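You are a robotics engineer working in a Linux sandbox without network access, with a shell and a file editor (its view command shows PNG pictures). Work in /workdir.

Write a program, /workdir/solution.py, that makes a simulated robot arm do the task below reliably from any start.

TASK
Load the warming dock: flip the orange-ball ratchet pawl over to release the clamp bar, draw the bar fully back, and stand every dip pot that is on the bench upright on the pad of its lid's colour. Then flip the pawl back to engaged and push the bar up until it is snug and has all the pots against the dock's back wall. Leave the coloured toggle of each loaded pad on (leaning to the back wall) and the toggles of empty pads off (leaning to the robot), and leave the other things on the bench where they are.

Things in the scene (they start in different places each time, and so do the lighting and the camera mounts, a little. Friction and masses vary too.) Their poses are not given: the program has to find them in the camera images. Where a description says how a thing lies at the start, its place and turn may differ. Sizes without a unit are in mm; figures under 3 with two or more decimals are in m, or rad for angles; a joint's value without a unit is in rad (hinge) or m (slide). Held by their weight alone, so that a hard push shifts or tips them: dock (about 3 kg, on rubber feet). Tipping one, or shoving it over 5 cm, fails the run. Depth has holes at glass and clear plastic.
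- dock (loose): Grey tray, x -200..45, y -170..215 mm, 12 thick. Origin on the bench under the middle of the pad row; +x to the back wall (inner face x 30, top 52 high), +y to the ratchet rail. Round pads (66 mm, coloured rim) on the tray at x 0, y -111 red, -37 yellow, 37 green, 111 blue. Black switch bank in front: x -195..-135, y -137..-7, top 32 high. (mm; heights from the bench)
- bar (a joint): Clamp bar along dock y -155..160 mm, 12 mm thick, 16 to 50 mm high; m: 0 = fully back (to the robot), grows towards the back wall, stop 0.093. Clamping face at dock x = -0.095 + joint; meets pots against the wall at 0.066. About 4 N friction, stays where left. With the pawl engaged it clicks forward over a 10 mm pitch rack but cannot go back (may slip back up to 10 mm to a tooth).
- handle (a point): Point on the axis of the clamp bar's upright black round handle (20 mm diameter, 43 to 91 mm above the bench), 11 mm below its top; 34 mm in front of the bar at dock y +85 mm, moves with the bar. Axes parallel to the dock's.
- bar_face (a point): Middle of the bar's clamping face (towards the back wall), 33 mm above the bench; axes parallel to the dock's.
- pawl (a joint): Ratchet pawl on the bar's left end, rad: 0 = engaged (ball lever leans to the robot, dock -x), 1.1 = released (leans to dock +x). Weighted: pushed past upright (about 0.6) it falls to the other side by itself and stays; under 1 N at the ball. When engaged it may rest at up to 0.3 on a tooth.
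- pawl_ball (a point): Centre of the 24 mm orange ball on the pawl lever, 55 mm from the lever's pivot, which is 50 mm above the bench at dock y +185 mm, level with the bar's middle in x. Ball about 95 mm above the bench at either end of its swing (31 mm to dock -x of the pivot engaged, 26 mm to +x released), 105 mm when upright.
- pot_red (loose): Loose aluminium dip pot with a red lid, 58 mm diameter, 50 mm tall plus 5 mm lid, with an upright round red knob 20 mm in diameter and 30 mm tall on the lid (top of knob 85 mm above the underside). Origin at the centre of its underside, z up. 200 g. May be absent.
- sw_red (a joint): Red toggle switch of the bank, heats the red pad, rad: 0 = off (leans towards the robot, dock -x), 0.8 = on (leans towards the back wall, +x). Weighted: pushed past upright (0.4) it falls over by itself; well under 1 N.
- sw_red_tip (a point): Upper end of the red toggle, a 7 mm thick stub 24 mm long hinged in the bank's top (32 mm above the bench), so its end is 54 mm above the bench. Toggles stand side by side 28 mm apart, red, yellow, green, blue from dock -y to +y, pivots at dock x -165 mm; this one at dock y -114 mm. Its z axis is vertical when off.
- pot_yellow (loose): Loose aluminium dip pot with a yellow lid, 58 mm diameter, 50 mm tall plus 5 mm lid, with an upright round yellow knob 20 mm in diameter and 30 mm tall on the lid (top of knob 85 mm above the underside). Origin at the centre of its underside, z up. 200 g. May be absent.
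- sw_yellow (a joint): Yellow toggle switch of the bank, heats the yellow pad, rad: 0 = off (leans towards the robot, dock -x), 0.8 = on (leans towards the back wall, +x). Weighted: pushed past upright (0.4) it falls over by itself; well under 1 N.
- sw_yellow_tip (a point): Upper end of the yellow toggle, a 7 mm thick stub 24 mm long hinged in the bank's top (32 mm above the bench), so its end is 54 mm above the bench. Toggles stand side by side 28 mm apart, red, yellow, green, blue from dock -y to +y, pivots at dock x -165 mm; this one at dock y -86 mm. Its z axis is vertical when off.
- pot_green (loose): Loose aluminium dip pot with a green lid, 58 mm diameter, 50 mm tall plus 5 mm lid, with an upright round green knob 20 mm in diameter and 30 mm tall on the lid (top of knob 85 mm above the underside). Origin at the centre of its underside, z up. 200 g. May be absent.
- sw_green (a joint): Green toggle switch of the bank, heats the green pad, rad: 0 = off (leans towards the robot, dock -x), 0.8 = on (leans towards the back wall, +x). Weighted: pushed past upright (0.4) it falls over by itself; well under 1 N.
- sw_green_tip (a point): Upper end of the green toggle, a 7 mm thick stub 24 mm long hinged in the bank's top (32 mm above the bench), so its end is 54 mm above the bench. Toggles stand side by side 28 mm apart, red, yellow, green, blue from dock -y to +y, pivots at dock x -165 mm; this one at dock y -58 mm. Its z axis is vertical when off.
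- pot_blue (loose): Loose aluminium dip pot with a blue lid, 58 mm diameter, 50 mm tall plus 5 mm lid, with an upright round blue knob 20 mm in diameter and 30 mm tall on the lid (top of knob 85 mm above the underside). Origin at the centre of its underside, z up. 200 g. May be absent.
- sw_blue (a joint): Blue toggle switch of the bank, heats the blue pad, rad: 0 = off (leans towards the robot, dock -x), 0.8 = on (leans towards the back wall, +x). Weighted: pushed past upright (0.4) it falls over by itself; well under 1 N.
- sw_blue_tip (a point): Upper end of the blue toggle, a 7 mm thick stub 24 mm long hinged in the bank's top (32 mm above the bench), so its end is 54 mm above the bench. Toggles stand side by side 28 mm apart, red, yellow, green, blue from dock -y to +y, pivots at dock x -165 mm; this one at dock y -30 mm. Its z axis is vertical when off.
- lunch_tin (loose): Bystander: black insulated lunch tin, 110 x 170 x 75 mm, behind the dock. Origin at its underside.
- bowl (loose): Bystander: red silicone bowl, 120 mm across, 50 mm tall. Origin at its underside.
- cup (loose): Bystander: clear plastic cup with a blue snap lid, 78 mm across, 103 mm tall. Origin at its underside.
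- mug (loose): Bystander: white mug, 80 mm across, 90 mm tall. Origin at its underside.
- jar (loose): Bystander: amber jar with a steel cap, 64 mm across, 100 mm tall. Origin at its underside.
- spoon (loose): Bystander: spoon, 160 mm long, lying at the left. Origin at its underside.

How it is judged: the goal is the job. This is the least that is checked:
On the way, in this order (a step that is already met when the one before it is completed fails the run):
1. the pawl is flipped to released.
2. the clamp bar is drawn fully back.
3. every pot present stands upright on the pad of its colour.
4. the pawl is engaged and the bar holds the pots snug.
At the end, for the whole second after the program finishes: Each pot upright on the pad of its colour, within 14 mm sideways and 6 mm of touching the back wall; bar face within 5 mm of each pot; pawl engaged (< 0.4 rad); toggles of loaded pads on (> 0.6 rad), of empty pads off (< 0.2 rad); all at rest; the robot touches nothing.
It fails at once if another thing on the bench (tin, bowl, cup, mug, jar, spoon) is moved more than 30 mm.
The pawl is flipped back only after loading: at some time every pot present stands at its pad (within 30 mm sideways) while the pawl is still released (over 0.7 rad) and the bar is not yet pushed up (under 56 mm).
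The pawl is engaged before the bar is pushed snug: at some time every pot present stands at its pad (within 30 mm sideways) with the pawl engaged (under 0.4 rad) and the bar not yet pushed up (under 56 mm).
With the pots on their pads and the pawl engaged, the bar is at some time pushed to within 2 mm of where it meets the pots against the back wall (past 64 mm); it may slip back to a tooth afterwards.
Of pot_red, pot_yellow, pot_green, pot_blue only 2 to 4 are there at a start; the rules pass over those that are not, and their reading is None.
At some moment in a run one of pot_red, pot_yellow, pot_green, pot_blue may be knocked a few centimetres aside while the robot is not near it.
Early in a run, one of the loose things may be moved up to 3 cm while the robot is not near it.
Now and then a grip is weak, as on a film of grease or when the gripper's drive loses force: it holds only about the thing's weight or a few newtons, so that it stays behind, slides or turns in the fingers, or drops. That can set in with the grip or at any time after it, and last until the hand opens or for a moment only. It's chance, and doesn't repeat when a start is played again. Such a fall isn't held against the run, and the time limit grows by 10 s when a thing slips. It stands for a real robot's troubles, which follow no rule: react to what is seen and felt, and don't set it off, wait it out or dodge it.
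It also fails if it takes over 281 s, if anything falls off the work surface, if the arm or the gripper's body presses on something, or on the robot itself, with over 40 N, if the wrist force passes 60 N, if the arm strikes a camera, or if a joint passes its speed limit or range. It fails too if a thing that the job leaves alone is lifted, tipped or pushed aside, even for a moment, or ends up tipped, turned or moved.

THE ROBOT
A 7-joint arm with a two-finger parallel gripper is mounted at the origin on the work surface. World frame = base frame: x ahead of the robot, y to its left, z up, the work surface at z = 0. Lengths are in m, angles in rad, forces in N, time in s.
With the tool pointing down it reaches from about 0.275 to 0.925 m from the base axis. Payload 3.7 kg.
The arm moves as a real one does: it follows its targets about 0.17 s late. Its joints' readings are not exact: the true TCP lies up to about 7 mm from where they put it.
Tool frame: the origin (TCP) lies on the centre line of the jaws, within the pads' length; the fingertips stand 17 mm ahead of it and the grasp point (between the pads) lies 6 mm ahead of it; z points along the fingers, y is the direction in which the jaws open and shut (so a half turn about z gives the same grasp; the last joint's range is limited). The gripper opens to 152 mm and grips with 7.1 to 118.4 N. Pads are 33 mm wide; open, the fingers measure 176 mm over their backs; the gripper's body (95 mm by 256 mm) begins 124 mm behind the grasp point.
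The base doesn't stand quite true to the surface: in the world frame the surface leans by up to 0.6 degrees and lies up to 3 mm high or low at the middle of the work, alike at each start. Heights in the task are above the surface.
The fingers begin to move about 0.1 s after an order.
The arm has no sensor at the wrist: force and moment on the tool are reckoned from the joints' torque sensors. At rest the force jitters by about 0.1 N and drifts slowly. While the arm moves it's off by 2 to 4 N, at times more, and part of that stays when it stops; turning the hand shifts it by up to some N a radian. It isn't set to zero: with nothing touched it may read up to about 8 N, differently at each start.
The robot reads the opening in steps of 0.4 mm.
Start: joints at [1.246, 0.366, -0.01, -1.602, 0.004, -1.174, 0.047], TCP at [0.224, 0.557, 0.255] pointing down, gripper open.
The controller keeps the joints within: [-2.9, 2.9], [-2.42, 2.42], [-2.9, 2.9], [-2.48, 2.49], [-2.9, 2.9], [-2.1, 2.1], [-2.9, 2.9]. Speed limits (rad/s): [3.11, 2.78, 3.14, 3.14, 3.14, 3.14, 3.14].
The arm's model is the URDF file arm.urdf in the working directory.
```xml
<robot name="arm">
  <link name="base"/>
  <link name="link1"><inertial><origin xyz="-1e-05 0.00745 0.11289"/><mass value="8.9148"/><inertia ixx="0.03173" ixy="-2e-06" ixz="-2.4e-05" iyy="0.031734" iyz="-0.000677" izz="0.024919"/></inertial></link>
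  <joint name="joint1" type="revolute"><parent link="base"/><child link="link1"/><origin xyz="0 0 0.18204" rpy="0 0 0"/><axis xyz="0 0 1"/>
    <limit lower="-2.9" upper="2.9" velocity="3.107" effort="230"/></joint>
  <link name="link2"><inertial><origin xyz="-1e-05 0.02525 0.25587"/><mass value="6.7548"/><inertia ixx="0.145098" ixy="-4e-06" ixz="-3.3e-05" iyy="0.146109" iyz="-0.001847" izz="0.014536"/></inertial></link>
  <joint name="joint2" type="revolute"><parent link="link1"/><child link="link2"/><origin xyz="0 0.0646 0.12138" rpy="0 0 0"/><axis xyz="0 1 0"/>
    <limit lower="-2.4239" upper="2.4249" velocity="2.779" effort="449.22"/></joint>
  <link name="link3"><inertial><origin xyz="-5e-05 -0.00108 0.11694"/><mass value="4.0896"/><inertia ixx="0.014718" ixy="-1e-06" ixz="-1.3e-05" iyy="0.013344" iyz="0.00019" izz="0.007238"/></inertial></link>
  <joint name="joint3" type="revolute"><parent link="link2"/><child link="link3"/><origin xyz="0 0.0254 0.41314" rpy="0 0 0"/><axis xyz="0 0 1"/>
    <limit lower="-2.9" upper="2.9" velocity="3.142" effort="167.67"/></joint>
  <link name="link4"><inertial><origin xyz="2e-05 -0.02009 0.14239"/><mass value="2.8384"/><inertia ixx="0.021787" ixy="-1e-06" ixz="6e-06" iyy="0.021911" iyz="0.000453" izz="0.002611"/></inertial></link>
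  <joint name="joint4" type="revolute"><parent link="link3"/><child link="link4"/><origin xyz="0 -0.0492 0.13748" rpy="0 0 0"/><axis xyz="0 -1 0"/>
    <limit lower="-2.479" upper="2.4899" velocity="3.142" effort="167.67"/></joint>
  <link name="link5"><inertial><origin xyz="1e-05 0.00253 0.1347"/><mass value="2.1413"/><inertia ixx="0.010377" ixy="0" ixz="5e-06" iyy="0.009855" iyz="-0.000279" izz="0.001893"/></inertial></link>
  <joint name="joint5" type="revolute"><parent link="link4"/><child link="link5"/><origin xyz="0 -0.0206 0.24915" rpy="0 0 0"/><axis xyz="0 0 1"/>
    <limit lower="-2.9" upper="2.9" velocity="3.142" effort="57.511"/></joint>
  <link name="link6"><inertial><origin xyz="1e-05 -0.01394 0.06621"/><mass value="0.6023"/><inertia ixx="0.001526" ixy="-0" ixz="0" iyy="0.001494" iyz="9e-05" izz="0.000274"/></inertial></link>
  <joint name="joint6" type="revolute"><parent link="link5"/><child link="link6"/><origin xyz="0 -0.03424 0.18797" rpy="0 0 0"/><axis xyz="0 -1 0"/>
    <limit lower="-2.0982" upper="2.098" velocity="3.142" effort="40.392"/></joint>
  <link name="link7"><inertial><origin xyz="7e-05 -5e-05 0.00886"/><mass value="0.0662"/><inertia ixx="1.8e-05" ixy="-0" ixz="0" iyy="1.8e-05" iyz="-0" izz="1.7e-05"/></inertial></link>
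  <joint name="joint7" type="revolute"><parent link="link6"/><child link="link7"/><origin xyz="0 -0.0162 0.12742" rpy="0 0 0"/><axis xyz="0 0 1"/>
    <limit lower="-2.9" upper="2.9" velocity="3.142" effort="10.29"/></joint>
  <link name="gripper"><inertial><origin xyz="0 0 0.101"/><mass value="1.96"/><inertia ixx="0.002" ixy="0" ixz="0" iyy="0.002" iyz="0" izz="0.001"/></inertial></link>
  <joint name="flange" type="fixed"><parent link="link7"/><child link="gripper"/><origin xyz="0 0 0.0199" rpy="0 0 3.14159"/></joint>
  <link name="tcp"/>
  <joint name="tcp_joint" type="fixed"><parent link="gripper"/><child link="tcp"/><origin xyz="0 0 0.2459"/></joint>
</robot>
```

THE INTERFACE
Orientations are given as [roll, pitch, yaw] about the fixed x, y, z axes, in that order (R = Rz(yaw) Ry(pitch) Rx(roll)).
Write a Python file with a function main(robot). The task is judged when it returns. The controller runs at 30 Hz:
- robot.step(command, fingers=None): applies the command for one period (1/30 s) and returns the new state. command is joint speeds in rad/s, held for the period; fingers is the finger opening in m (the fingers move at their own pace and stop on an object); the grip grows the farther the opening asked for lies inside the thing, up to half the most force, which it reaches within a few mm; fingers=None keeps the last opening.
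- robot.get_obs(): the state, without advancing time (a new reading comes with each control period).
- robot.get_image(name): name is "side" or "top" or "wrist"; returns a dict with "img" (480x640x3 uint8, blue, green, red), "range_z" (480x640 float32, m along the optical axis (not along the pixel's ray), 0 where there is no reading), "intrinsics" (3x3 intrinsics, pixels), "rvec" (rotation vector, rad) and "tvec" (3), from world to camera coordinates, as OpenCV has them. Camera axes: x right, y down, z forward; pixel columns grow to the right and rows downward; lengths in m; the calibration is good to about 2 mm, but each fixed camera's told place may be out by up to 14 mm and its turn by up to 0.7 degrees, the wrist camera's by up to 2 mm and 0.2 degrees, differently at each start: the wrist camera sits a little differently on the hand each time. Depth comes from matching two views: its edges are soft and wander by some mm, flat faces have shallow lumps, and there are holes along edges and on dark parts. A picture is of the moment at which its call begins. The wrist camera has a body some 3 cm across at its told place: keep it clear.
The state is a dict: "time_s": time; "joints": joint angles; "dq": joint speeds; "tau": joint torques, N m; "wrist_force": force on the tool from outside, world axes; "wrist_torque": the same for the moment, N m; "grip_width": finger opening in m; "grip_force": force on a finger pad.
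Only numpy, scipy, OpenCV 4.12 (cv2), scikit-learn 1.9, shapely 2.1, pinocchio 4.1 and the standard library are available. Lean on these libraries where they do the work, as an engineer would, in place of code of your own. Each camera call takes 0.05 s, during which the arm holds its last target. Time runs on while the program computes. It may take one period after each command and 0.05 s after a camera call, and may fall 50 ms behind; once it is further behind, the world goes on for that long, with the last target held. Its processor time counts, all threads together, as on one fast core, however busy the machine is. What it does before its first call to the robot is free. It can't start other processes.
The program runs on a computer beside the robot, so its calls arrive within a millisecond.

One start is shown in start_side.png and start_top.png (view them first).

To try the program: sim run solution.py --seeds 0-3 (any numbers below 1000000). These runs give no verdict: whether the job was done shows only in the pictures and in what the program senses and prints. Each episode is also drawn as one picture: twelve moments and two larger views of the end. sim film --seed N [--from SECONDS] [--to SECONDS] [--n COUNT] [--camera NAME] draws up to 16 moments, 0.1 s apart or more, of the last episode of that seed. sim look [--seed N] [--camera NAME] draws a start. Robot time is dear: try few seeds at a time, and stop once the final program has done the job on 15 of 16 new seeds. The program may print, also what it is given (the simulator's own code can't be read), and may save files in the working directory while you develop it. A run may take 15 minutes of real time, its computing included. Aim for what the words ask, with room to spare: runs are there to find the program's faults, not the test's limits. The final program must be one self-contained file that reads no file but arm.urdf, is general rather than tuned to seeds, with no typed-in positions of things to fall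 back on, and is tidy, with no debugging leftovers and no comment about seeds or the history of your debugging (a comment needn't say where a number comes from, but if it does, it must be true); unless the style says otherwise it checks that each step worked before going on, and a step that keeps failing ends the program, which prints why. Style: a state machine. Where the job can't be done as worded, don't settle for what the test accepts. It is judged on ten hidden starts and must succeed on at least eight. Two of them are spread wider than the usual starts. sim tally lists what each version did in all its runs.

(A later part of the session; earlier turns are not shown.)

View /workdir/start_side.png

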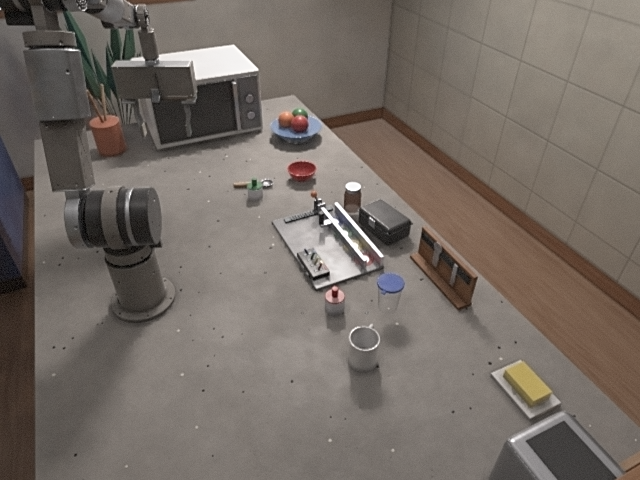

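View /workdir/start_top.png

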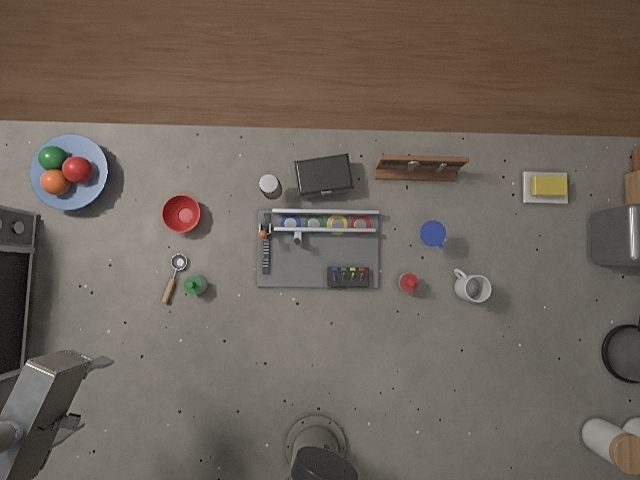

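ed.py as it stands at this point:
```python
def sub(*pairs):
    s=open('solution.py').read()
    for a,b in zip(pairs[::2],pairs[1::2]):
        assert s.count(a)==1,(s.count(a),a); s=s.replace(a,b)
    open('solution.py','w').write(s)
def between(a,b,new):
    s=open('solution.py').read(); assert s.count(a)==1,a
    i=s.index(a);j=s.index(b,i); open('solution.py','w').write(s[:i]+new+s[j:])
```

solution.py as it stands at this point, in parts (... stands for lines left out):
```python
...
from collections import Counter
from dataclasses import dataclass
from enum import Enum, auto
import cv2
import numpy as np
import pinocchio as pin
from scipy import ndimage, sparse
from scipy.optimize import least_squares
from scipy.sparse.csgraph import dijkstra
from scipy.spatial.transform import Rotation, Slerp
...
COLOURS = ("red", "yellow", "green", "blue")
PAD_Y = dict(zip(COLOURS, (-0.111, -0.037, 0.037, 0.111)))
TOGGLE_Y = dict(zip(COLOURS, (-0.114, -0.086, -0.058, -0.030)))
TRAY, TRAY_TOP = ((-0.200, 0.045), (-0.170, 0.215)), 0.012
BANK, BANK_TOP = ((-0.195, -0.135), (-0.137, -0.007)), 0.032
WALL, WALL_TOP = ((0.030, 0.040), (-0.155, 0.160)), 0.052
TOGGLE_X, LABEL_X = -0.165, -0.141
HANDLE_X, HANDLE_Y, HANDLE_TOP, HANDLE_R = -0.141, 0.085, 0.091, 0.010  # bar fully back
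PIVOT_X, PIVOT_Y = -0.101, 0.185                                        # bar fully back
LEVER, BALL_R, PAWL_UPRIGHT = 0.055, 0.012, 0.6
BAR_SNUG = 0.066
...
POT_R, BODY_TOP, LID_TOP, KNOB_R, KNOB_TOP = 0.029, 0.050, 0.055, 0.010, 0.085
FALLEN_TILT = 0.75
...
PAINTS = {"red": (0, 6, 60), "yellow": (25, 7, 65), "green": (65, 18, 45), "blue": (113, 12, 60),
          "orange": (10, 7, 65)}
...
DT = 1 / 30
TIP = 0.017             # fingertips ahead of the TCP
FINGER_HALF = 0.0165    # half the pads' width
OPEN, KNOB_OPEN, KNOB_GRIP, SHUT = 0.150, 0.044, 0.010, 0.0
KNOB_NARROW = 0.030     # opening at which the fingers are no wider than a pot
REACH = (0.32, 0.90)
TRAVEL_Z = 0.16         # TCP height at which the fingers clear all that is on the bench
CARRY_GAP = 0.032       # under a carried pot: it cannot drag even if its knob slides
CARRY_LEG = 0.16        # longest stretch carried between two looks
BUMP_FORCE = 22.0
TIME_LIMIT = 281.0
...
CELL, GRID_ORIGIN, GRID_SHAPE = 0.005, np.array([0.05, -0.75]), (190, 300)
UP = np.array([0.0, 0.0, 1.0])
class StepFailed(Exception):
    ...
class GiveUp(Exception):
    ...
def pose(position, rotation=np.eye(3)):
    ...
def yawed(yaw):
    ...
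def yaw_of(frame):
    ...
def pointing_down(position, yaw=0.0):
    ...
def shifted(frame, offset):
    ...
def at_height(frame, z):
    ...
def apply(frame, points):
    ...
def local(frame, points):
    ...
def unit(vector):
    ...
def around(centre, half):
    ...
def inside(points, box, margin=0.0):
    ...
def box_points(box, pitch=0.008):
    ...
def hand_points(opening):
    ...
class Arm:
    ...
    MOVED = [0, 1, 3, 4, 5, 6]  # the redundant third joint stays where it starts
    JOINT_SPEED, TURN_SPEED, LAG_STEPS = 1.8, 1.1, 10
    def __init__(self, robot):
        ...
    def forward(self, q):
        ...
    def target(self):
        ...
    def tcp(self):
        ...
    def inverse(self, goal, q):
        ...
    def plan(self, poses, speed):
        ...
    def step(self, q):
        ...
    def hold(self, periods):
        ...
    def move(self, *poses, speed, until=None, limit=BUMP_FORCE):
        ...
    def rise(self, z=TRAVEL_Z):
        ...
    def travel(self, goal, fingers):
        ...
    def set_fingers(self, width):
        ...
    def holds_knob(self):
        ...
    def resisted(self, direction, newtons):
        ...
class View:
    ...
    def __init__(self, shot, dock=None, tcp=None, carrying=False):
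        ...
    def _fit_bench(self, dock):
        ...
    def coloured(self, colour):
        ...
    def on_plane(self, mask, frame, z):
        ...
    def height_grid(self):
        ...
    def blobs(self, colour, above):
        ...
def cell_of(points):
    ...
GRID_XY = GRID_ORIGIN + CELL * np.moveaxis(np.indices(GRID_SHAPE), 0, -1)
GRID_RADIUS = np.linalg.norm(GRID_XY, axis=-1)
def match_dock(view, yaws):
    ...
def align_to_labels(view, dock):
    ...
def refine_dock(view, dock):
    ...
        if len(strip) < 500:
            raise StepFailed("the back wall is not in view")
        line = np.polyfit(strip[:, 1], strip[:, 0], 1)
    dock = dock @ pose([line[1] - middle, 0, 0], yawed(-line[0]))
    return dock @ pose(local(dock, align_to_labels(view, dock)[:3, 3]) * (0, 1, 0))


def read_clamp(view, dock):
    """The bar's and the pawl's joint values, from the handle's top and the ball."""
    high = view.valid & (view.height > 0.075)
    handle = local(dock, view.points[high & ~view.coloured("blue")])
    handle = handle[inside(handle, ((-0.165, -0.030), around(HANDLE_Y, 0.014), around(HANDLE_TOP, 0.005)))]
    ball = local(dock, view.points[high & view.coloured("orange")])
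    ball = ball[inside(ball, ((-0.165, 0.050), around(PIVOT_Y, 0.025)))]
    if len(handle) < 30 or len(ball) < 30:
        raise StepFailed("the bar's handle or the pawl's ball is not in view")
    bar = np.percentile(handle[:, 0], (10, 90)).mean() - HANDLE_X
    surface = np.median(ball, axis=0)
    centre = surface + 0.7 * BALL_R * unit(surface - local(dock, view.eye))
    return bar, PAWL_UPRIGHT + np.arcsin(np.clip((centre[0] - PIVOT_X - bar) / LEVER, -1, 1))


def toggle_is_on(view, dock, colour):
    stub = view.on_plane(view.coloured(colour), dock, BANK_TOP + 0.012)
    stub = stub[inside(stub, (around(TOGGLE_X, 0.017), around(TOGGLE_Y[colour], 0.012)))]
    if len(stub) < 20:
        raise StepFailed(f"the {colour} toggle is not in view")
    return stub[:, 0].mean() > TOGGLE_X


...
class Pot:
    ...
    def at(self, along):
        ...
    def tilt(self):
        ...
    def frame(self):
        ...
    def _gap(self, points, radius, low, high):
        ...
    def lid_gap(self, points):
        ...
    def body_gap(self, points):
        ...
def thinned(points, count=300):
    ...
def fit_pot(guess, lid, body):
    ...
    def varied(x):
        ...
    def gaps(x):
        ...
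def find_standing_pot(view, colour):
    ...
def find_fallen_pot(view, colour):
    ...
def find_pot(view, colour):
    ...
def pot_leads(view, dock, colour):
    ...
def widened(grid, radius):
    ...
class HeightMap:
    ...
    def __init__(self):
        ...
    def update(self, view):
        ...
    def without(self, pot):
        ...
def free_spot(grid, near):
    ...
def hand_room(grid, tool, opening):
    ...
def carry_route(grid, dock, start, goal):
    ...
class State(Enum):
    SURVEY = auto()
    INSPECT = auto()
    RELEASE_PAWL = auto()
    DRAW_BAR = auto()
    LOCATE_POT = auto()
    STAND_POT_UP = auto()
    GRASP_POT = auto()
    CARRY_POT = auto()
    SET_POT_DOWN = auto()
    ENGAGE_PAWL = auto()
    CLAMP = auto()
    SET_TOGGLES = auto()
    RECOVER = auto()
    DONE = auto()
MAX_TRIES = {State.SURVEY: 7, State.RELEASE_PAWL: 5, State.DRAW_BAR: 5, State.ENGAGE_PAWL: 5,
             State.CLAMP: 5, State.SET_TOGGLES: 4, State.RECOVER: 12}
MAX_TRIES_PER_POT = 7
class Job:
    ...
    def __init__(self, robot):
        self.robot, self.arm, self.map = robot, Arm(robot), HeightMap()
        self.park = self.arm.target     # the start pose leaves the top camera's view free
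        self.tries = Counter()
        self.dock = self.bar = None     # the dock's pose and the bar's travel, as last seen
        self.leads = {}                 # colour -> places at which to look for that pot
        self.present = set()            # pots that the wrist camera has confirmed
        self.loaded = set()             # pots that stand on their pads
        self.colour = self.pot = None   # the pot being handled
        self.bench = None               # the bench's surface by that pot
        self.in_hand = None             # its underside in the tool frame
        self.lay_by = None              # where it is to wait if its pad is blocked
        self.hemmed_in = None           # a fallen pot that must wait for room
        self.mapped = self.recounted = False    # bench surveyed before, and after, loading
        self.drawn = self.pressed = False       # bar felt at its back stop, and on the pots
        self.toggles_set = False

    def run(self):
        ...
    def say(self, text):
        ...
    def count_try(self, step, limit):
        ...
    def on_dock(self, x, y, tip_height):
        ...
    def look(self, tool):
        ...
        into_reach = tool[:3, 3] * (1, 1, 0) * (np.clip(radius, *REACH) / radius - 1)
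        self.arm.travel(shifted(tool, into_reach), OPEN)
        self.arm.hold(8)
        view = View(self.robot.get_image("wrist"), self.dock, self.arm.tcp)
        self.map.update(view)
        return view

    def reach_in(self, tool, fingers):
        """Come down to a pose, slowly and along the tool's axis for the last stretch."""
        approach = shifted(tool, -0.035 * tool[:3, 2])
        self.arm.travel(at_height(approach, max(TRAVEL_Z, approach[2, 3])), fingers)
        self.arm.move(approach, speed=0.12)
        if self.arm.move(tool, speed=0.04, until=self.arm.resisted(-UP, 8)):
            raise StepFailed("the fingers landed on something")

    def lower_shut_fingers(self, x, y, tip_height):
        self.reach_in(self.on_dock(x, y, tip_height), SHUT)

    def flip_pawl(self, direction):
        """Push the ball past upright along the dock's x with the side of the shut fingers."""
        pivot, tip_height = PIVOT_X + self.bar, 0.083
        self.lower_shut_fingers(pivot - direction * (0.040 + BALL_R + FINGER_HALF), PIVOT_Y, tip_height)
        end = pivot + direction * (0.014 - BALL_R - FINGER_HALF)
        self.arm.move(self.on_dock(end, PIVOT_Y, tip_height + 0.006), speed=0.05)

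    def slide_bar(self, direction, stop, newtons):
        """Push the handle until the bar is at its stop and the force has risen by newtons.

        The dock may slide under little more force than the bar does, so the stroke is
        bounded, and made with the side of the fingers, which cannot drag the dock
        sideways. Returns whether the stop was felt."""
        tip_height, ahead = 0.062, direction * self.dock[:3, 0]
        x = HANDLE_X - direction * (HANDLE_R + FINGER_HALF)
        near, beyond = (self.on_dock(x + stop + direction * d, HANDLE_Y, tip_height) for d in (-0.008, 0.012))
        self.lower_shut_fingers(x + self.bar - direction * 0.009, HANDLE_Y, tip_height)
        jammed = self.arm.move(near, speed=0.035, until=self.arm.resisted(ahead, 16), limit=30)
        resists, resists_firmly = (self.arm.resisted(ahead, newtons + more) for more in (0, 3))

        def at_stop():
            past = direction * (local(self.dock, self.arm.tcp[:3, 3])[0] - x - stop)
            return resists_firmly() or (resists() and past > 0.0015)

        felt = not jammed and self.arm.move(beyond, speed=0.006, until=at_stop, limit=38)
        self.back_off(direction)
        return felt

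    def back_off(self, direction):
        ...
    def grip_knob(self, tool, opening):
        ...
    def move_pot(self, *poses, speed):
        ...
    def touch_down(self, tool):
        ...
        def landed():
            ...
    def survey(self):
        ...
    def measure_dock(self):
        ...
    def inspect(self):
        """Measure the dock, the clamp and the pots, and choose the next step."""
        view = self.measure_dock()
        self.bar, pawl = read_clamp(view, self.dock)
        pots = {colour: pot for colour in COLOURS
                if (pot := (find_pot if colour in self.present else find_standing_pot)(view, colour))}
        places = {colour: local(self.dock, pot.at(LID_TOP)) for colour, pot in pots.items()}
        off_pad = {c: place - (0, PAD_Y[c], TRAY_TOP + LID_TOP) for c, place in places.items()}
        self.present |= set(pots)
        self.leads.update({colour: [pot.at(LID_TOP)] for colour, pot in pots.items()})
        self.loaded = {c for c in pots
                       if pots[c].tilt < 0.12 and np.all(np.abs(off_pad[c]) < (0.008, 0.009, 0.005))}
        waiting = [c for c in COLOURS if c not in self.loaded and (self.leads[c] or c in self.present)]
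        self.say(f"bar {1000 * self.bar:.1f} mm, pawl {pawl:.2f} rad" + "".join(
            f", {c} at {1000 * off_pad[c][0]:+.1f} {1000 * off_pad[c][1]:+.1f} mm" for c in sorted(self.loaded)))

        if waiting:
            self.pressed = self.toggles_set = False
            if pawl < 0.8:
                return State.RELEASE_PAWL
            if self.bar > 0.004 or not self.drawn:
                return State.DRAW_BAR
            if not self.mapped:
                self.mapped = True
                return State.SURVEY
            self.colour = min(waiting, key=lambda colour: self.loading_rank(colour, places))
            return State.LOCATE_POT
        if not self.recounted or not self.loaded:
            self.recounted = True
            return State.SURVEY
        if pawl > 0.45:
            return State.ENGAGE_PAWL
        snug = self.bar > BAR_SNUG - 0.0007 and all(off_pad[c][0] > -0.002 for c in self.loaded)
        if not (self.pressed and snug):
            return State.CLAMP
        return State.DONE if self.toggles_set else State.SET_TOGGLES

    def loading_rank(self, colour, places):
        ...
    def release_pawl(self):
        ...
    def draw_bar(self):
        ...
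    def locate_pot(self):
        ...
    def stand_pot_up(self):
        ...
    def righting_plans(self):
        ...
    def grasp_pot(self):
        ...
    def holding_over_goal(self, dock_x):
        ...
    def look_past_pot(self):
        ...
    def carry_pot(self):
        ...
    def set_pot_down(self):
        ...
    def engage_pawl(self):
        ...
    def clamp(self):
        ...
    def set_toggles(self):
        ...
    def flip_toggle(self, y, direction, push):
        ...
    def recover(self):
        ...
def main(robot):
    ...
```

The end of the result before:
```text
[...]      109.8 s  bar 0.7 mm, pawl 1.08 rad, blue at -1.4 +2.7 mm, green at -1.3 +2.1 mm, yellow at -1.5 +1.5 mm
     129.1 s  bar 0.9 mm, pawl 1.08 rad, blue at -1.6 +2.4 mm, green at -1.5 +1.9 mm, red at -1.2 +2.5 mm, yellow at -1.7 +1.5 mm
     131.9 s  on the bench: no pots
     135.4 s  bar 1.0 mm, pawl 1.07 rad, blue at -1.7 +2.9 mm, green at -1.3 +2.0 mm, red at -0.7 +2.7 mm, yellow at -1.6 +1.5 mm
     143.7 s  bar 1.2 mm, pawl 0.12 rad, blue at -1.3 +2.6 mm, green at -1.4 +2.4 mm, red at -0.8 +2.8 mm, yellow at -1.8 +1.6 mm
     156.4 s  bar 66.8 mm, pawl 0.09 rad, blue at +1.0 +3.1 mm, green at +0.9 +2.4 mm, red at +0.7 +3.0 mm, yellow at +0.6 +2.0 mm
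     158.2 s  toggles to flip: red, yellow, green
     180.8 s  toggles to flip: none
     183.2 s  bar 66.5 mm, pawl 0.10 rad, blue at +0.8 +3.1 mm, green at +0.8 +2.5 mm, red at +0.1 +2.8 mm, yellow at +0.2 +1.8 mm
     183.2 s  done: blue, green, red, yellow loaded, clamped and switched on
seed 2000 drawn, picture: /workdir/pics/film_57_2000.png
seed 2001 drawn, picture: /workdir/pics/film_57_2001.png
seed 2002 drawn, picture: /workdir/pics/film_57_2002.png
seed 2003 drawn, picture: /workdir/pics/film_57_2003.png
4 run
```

```bash
cd /workdir; sim film --seed 2003 --from 2.9 --to 6.6 --n 6 --camera wrist; sim film --seed 2000 --from 69.2 --to 131.7 --n 2 --camera wrist; python3 -c "
import cv2,numpy as np,glob
I=[cv2.imread(f) for f in sorted(glob.glob('pics/part_*_200[03].png'))];I=[cv2.resize(i,(1300,i.shape[0]*1300//i.shape[1])) for i in I];cv2.imwrite('/tmp/m.png',np.vstack(I))"
```

View /tmp/m.png

```text
picture: /workdir/pics/part_3_2003.png
picture: /workdir/pics/part_4_2000.png
```

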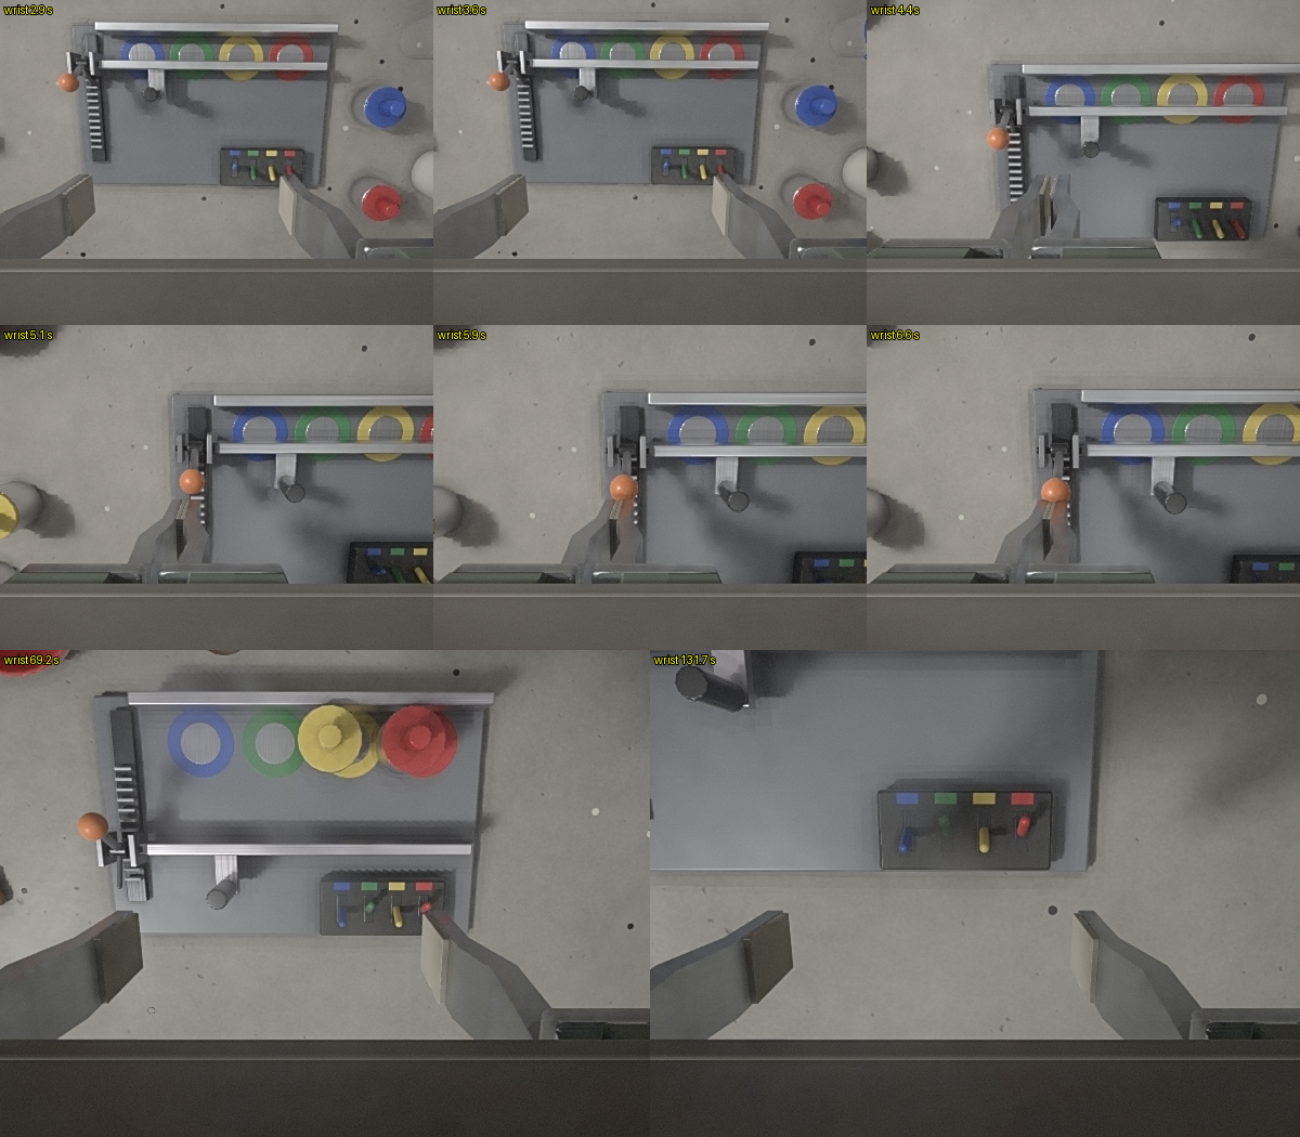

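```bash
cd /workdir; python3 - <<'E'
from ed import *
between("def read_clamp(","    stub = stub[inside",'''def find_ball(view, dock):
    """The centre of the pawl's ball, in the dock's frame."""
    ball = local(dock, view.points[view.valid & (view.height > 0.075) & view.coloured("orange")])
    ball = ball[inside(ball, ((-0.165, 0.045), around(PIVOT_Y, 0.025)))]
    if len(ball) < 30:
        raise StepFailed("the pawl's ball is not where it should be")
    surface = np.median(ball, axis=0)
    return surface + 0.7 * BALL_R * unit(surface - local(dock, view.eye))


def read_bar(view, dock):
    """The bar's travel, from the top of its handle."""
    top = local(dock, view.points[view.valid & (view.height > 0.075) & ~view.coloured("blue")])
    top = top[inside(top, ((-0.165, -0.030), around(HANDLE_Y, 0.014), around(HANDLE_TOP, 0.005)))]
    if len(top) < 30:
        raise StepFailed("the bar's handle is not in view")
    handle = top[top[:, 0] < np.percentile(top[:, 0], 10) + 3 * HANDLE_R]  # not a knob beyond it
    return np.percentile(handle[:, 0], (10, 90)).mean() - HANDLE_X


def toggle_is_on(view, dock, colour):
    raised = view.valid & (view.height > BANK_TOP + 0.010)
    stub = view.on_plane(view.coloured(colour) | raised, dock, BANK_TOP + 0.012)
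''')
sub('''        self.bar, pawl = read_clamp(view, self.dock)
''','''        self.bar, self.ball = read_bar(view, self.dock), find_ball(view, self.dock)
        pawl = PAWL_UPRIGHT + np.arcsin(np.clip((self.ball[0] - PIVOT_X - self.bar) / LEVER, -1, 1))
''',"        self.leads = {}   ","        self.ball = None                # the pawl's ball on the dock, as last seen\n        self.leads = {}   ",
'''    def lower_shut_fingers(self, x, y, tip_height):
        self.reach_in(self.on_dock(x, y, tip_height), SHUT)
''','''    def lower_shut_fingers(self, x, y, tip_height, ball_in_sight=False):
        self.reach_in(self.on_dock(x, y, tip_height), SHUT, self.check_dock_unmoved if ball_in_sight else None)

    def check_dock_unmoved(self):
        view = View(self.robot.get_image("wrist"), self.dock, self.arm.tcp)
        if np.linalg.norm((find_ball(view, self.dock) - self.ball)[:2]) > 0.006:
            raise StepFailed("the dock has moved since it was measured")
''',"def reach_in(self, tool, fingers):","def reach_in(self, tool, fingers, last_check=None):",
'''        self.arm.move(approach, speed=0.12)
''','''        if last_check:
            last_check()
        self.arm.move(approach, speed=0.12)
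''',"FINGER_HALF), PIVOT_Y, tip_height)","FINGER_HALF), PIVOT_Y, tip_height,\n                                ball_in_sight=direction > 0)",
"0.009, HANDLE_Y, tip_height)","0.009, HANDLE_Y, tip_height, ball_in_sight=True)",
"self.arm.move(tool, speed=0.04,","self.arm.move(tool, speed=0.03,")
E
cat > hook_b.py <<'E'

_c=Job.check_dock_unmoved
def _cc(s):
    v=View(s.robot.get_image("wrist"), s.dock, s.arm.tcp); print('ball',((find_ball(v,s.dock)-s.ball)*1e3).round(1)); _c(s)
Job.check_dock_unmoved=_cc
_t0=toggle_is_on
def toggle_is_on(v,d,c):
    r=[]
    for m in (v.coloured(c),v.valid&(v.height>.042)):
        s=v.on_plane(m,d,.044);s=s[inside(s,(around(TOGGLE_X,.017),around(TOGGLE_Y[c],.012)))];r+=[len(s),round(float(s[:,0].sum()/max(1,len(s))-TOGGLE_X)*1e3,1)]
    print(c,r);return _t0(v,d,c)
E
cat solution.py hook_b.py > dev.py; sim run dev.py --seeds 2000,2003
```

```text
seed 2000: ran (154.83 s, 3.0 s of it while the program computed)
  peaks (forces smoothed over 0.04 s; joint_speed as a share of its limit): {'wrist_N': 19.82, 'joint_speed': 0.26}
  printed:
       0.0 s  on the bench: red, yellow
       3.0 s  bar 82.6 mm, pawl 0.21 rad
    ball [0.7 0.7 0.1]
      11.6 s  bar 82.6 mm, pawl 1.10 rad
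    ball [ 0.2 -0.7  0.5]
      24.9 s  bar 1.1 mm, pawl 1.08 rad
      27.3 s  on the bench: red, yellow
      30.2 s  bar 0.7 mm, pawl 1.09 rad
      40.5 s  the yellow pot has slid 3 mm in the fingers
      51.1 s  bar 1.4 mm, pawl 1.07 rad, yellow at -0.2 +2.0 mm
      70.5 s  bar 1.2 mm, pawl 1.07 rad
      88.3 s  bar 0.9 mm, pawl 1.08 rad, red at +0.0 +2.9 mm
     105.8 s  bar 1.4 mm, pawl 1.08 rad, red at +0.0 +2.4 mm, yellow at -0.2 +2.3 mm
     108.3 s  on the bench: no pots
     111.3 s  bar 0.9 mm, pawl 1.08 rad, red at +0.2 +2.8 mm, yellow at +0.1 +2.3 mm
     119.9 s  bar 1.2 mm, pawl 0.12 rad, red at -0.1 +3.0 mm, yellow at -0.2 +2.6 mm
    ball [0.2 0.8 0.8]
     132.7 s  bar 67.3 mm, pawl 0.08 rad, red at +1.1 +2.9 mm, yellow at +0.8 +2.9 mm
    red [266, 5.3, 130, 5.9]
    yellow [299, -5.4, 156, -7.8]
    green [16, 8.4, 158, 6.4]
    blue [185, -6.7, 186, -7.7]
     134.5 s  toggles to flip: yellow, green
    red [274, 5.3, 131, 6.7]
    yellow [251, 5.3, 144, 6.7]
    green [23, -9.2, 186, -7.6]
    blue [172, -6.7, 163, -7.8]
     150.9 s  toggles to flip: none
     153.4 s  bar 67.3 mm, pawl 0.08 rad, red at +0.8 +2.8 mm, yellow at +0.9 +2.4 mm
     153.4 s  done: red, yellow loaded, clamped and switched on
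seed 2003: ran (185.15 s, 3.23 s of it while the program computed)
  peaks (forces smoothed over 0.04 s; joint_speed as a share of its limit): {'wrist_N': 22.27, 'joint_speed': 0.27}
  printed:
       0.0 s  on the bench: red, yellow, green, blue
       3.4 s  bar 86.9 mm, pawl 0.11 rad
    ball [-21.4  -0.3   0.6]
       5.0 s  RELEASE_PAWL failed: the dock has moved since it was measured
       8.2 s  bar 87.7 mm, pawl 0.10 rad
    ball [ 1.4 -0.6  0.3]
      16.9 s  bar 88.1 mm, pawl 1.09 rad
    ball [ 0.5 -0.8  0.3]
      30.4 s  bar 1.2 mm, pawl 1.06 rad
      33.2 s  on the bench: red, yellow, green, blue
      36.5 s  bar 0.6 mm, pawl 1.08 rad
      59.2 s  bar 0.7 mm, pawl 1.08 rad, yellow at -1.1 +2.7 mm
      82.1 s  bar 1.2 mm, pawl 1.07 rad, green at -0.9 +1.3 mm, yellow at -0.8 +2.8 mm
     107.9 s  bar 0.7 mm, pawl 1.08 rad, blue at -1.8 +2.2 mm, green at -0.9 +1.4 mm, yellow at -0.9 +3.0 mm
     127.9 s  bar 0.5 mm, pawl 1.08 rad, blue at -1.3 +2.4 mm, green at -0.9 +1.2 mm, red at -1.2 +3.4 mm, yellow at -1.1 +2.6 mm
     130.8 s  on the bench: no pots
     134.1 s  bar 1.3 mm, pawl 1.08 rad, blue at -1.1 +2.1 mm, green at -0.8 +1.4 mm, red at -1.3 +3.4 mm, yellow at -0.8 +2.5 mm
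     142.7 s  bar 0.6 mm, pawl 0.12 rad, blue at -1.9 +2.8 mm, green at -0.8 +1.7 mm, red at -1.1 +3.9 mm, yellow at -0.9 +3.0 mm
    ball [ 1.  -0.4  0.3]
     155.9 s  bar 66.5 mm, pawl 0.10 rad, blue at +1.3 +3.1 mm, green at +1.1 +1.8 mm, red at +0.2 +3.7 mm, yellow at +0.9 +2.6 mm
    red [328, -5.4, 148, -7.8]
    yellow [364, -5.7, 172, -7.6]
    green [281, -5.2, 171, -7.5]
    blue [228, 5.4, 151, 6.3]
     157.7 s  toggles to flip: red, yellow, green
    red [251, 5.1, 133, 6.2]
    yellow [271, 5.2, 155, 6.9]
    green [198, 5.4, 140, 6.4]
    blue [231, 5.6, 144, 6.1]
     181.2 s  toggles to flip: none
     183.7 s  bar 67.1 mm, pawl 0.08 rad, blue at +1.0 +2.6 mm, green at +0.9 +1.6 mm, red at +0.1 +3.4 mm, yellow at +0.3 +2.3 mm
     183.7 s  done: blue, green, red, yellow loaded, clamped and switched on
seed 2000 drawn, picture: /workdir/pics/film_59_2000.png
seed 2003 drawn, picture: /workdir/pics/film_59_2003.png
2 run
```

```bash
cd /workdir; python3 - <<'E'
import re,ast
s=open('solution.py').read();t=ast.parse(s)
N={n.name for n in ast.walk(t) if isinstance(n,(ast.FunctionDef,ast.ClassDef))}|{n.id for n in ast.walk(t) if isinstance(n,ast.Name)}
print('used once:',[n for n in N if len(re.findall(r'\b'+n+r'\b',s,re.I))==1 and n not in dir(__builtins__)],max(map(len,s.split('\n'))))
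E
md5sum solution.py; sim run solution.py --seeds 3000-3003 > f1.txt; grep -v " s  bar" f1.txt | grep -v drawn
```

```text
used once: ['main'] 113
cc3091722d367067991cd535041bfac2  solution.py
seed 3000: ran (166.13 s, 3.32 s of it while the program computed)
  peaks (forces smoothed over 0.04 s; joint_speed as a share of its limit): {'wrist_N': 26.69, 'joint_speed': 0.28}
  printed:
       0.0 s  on the bench: red, yellow, green, blue
      29.1 s  on the bench: red, yellow, green, blue
     126.3 s  on the bench: no pots
     153.0 s  toggles to flip: blue
     162.2 s  toggles to flip: none
     164.6 s  done: blue, green, red, yellow loaded, clamped and switched on
seed 3001: ran (184.82 s, 3.23 s of it while the program computed)
  peaks (forces smoothed over 0.04 s; joint_speed as a share of its limit): {'wrist_N': 18.65, 'joint_speed': 0.25}
  printed:
       0.0 s  on the bench: red, yellow, green, blue
      27.8 s  on the bench: red, yellow, green, blue
     125.0 s  on the bench: no pots
     152.1 s  toggles to flip: red, yellow, green, blue
     181.7 s  toggles to flip: none
     183.3 s  done: blue, green, red, yellow loaded, clamped and switched on
seed 3002: ran (122.62 s, 2.68 s of it while the program computed)
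  peaks (forces smoothed over 0.04 s; joint_speed as a share of its limit): {'wrist_N': 20.24, 'joint_speed': 0.24}
  printed:
       0.0 s  on the bench: yellow, blue
      29.6 s  on the bench: yellow, blue
      84.3 s  on the bench: no pots
     110.8 s  toggles to flip: red
     119.5 s  toggles to flip: none
     121.2 s  done: blue, yellow loaded, clamped and switched on
seed 3003: ran (179.26 s, 3.32 s of it while the program computed)
  peaks (forces smoothed over 0.04 s; joint_speed as a share of its limit): {'wrist_N': 17.24, 'joint_speed': 0.24}
  printed:
       0.0 s  on the bench: red, yellow, green, blue
      27.6 s  on the bench: red, yellow, green, blue
     139.1 s  on the bench: no pots
     166.3 s  toggles to flip: green
     175.3 s  toggles to flip: none
     177.8 s  done: blue, green, red, yellow loaded, clamped and switched on
4 run
```

```bash
cd /workdir; for r in 3004-3007 3008-3011 3012-3015; do sim run solution.py --seeds $r > f_$r.txt; grep -v " s  bar" f_$r.txt | grep -v -e drawn -e printed; [ $(grep -c "done:" f_$r.txt) -lt 4 ] && break; done
```

```text
seed 3004: ran (170.72 s, 3.02 s of it while the program computed)
  peaks (forces smoothed over 0.04 s; joint_speed as a share of its limit): {'wrist_N': 22.44, 'joint_speed': 0.27}
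       0.0 s  on the bench: red, yellow, green, blue
      27.8 s  on the bench: red, yellow, green, blue
     125.2 s  on the bench: no pots
     152.2 s  toggles to flip: yellow, green
     167.6 s  toggles to flip: none
     169.2 s  done: blue, green, red, yellow loaded, clamped and switched on
seed 3005: ran (161.66 s, 3.14 s of it while the program computed)
  peaks (forces smoothed over 0.04 s; joint_speed as a share of its limit): {'wrist_N': 20.6, 'joint_speed': 0.27}
       0.0 s  on the bench: red, yellow, blue
      29.2 s  on the bench: red, yellow, blue
      75.2 s  the red pot has slid 3 mm in the fingers
     116.0 s  on the bench: no pots
     142.9 s  toggles to flip: yellow, green
     158.5 s  toggles to flip: none
     160.2 s  done: blue, red, yellow loaded, clamped and switched on
seed 3006: ran (136.33 s, 2.48 s of it while the program computed)
  peaks (forces smoothed over 0.04 s; joint_speed as a share of its limit): {'wrist_N': 17.42, 'joint_speed': 0.26}
       0.0 s  on the bench: green, blue
      27.7 s  on the bench: green, blue
      84.2 s  on the bench: no pots
     110.5 s  toggles to flip: red, yellow, green
     133.2 s  toggles to flip: none
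     134.9 s  done: blue, green loaded, clamped and switched on
seed 3007: ran (156.42 s, 2.88 s of it while the program computed)
  peaks (forces smoothed over 0.04 s; joint_speed as a share of its limit): {'wrist_N': 22.08, 'joint_speed': 0.26}
       0.0 s  on the bench: red, yellow, blue
      27.4 s  on the bench: red, yellow, blue
     104.3 s  on the bench: no pots
     130.5 s  toggles to flip: red, yellow, green
     153.3 s  toggles to flip: none
     155.0 s  done: blue, red, yellow loaded, clamped and switched on
4 run
seed 3008: ran (122.88 s, 2.72 s of it while the program computed)
  peaks (forces smoothed over 0.04 s; joint_speed as a share of its limit): {'wrist_N': 14.46, 'joint_speed': 0.23}
       0.0 s  on the bench: red, blue
      28.3 s  on the bench: red, blue
      77.2 s  on the bench: no pots
     104.1 s  toggles to flip: green, blue
     119.8 s  toggles to flip: none
     121.4 s  done: blue, red loaded, clamped and switched on
seed 3009: ran (132.66 s, 2.64 s of it while the program computed)
  peaks (forces smoothed over 0.04 s; joint_speed as a share of its limit): {'wrist_N': 16.39, 'joint_speed': 0.25}
       0.0 s  on the bench: red, yellow
      28.9 s  on the bench: red, yellow
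      78.4 s  on the bench: no pots
     105.2 s  toggles to flip: red, yellow, blue
     128.7 s  toggles to flip: none
     131.2 s  done: red, yellow loaded, clamped and switched on
seed 3010: ran (166.09 s, 2.96 s of it while the program computed)
  peaks (forces smoothed over 0.04 s; joint_speed as a share of its limit): {'wrist_N': 15.28, 'joint_speed': 0.26}
       0.0 s  on the bench: red, yellow, green, blue
      28.0 s  on the bench: red, yellow, green, blue
     128.1 s  on the bench: no pots
     154.4 s  toggles to flip: red
     162.9 s  toggles to flip: none
     164.6 s  done: blue, green, red, yellow loaded, clamped and switched on
seed 3011: ran (162.97 s, 2.99 s of it while the program computed)
  peaks (forces smoothed over 0.04 s; joint_speed as a share of its limit): {'wrist_N': 20.52, 'joint_speed': 0.27}
       0.0 s  on the bench: red, yellow, blue
      29.4 s  on the bench: red, yellow, blue
     110.5 s  on the bench: no pots
     137.0 s  toggles to flip: red, green, blue
     159.8 s  toggles to flip: none
     161.5 s  done: blue, red, yellow loaded, clamped and switched on
4 run
seed 3012: ran (140.02 s, 3.07 s of it while the program computed)
  peaks (forces smoothed over 0.04 s; joint_speed as a share of its limit): {'wrist_N': 15.6, 'joint_speed': 0.27}
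       0.0 s  on the bench: yellow, green, blue
      28.6 s  on the bench: yellow, green, blue
     101.7 s  on the bench: no pots
     128.5 s  toggles to flip: yellow
     136.9 s  toggles to flip: none
     138.6 s  done: blue, green, yellow loaded, clamped and switched on
seed 3013: ran (152.57 s, 2.98 s of it while the program computed)
  peaks (forces smoothed over 0.04 s; joint_speed as a share of its limit): {'wrist_N': 14.47, 'joint_speed': 0.25}
       0.0 s  on the bench: red, green, blue
      29.3 s  on the bench: red, green, blue
      98.9 s  on the bench: no pots
     125.2 s  toggles to flip: red, green, blue
     148.7 s  toggles to flip: none
     151.1 s  done: blue, green, red loaded, clamped and switched on
seed 3014: ran (172.74 s, 3.24 s of it while the program computed)
  peaks (forces smoothed over 0.04 s; joint_speed as a share of its limit): {'wrist_N': 16.03, 'joint_speed': 0.28}
       0.0 s  on the bench: red, yellow, green, blue
      28.9 s  on the bench: red, yellow, green, blue
     134.7 s  on the bench: yellow
     161.2 s  toggles to flip: blue
     169.6 s  toggles to flip: none
     171.2 s  done: blue, green, red, yellow loaded, clamped and switched on
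seed 3015: ran (183.97 s, 3.43 s of it while the program computed)
  peaks (forces smoothed over 0.04 s; joint_speed as a share of its limit): {'wrist_N': 16.2, 'joint_speed': 0.26}
       0.0 s  on the bench: red, yellow, green, blue
      29.2 s  on the bench: red, yellow, green, blue
      92.1 s  the blue pot has slid 3 mm in the fingers
     102.2 s  the blue pot has slid 6 mm in the fingers
     131.7 s  on the bench: no pots
     158.2 s  toggles to flip: red, green, blue
     180.8 s  toggles to flip: none
     182.5 s  done: blue, green, red, yellow loaded, clamped and switched on
4 run
```

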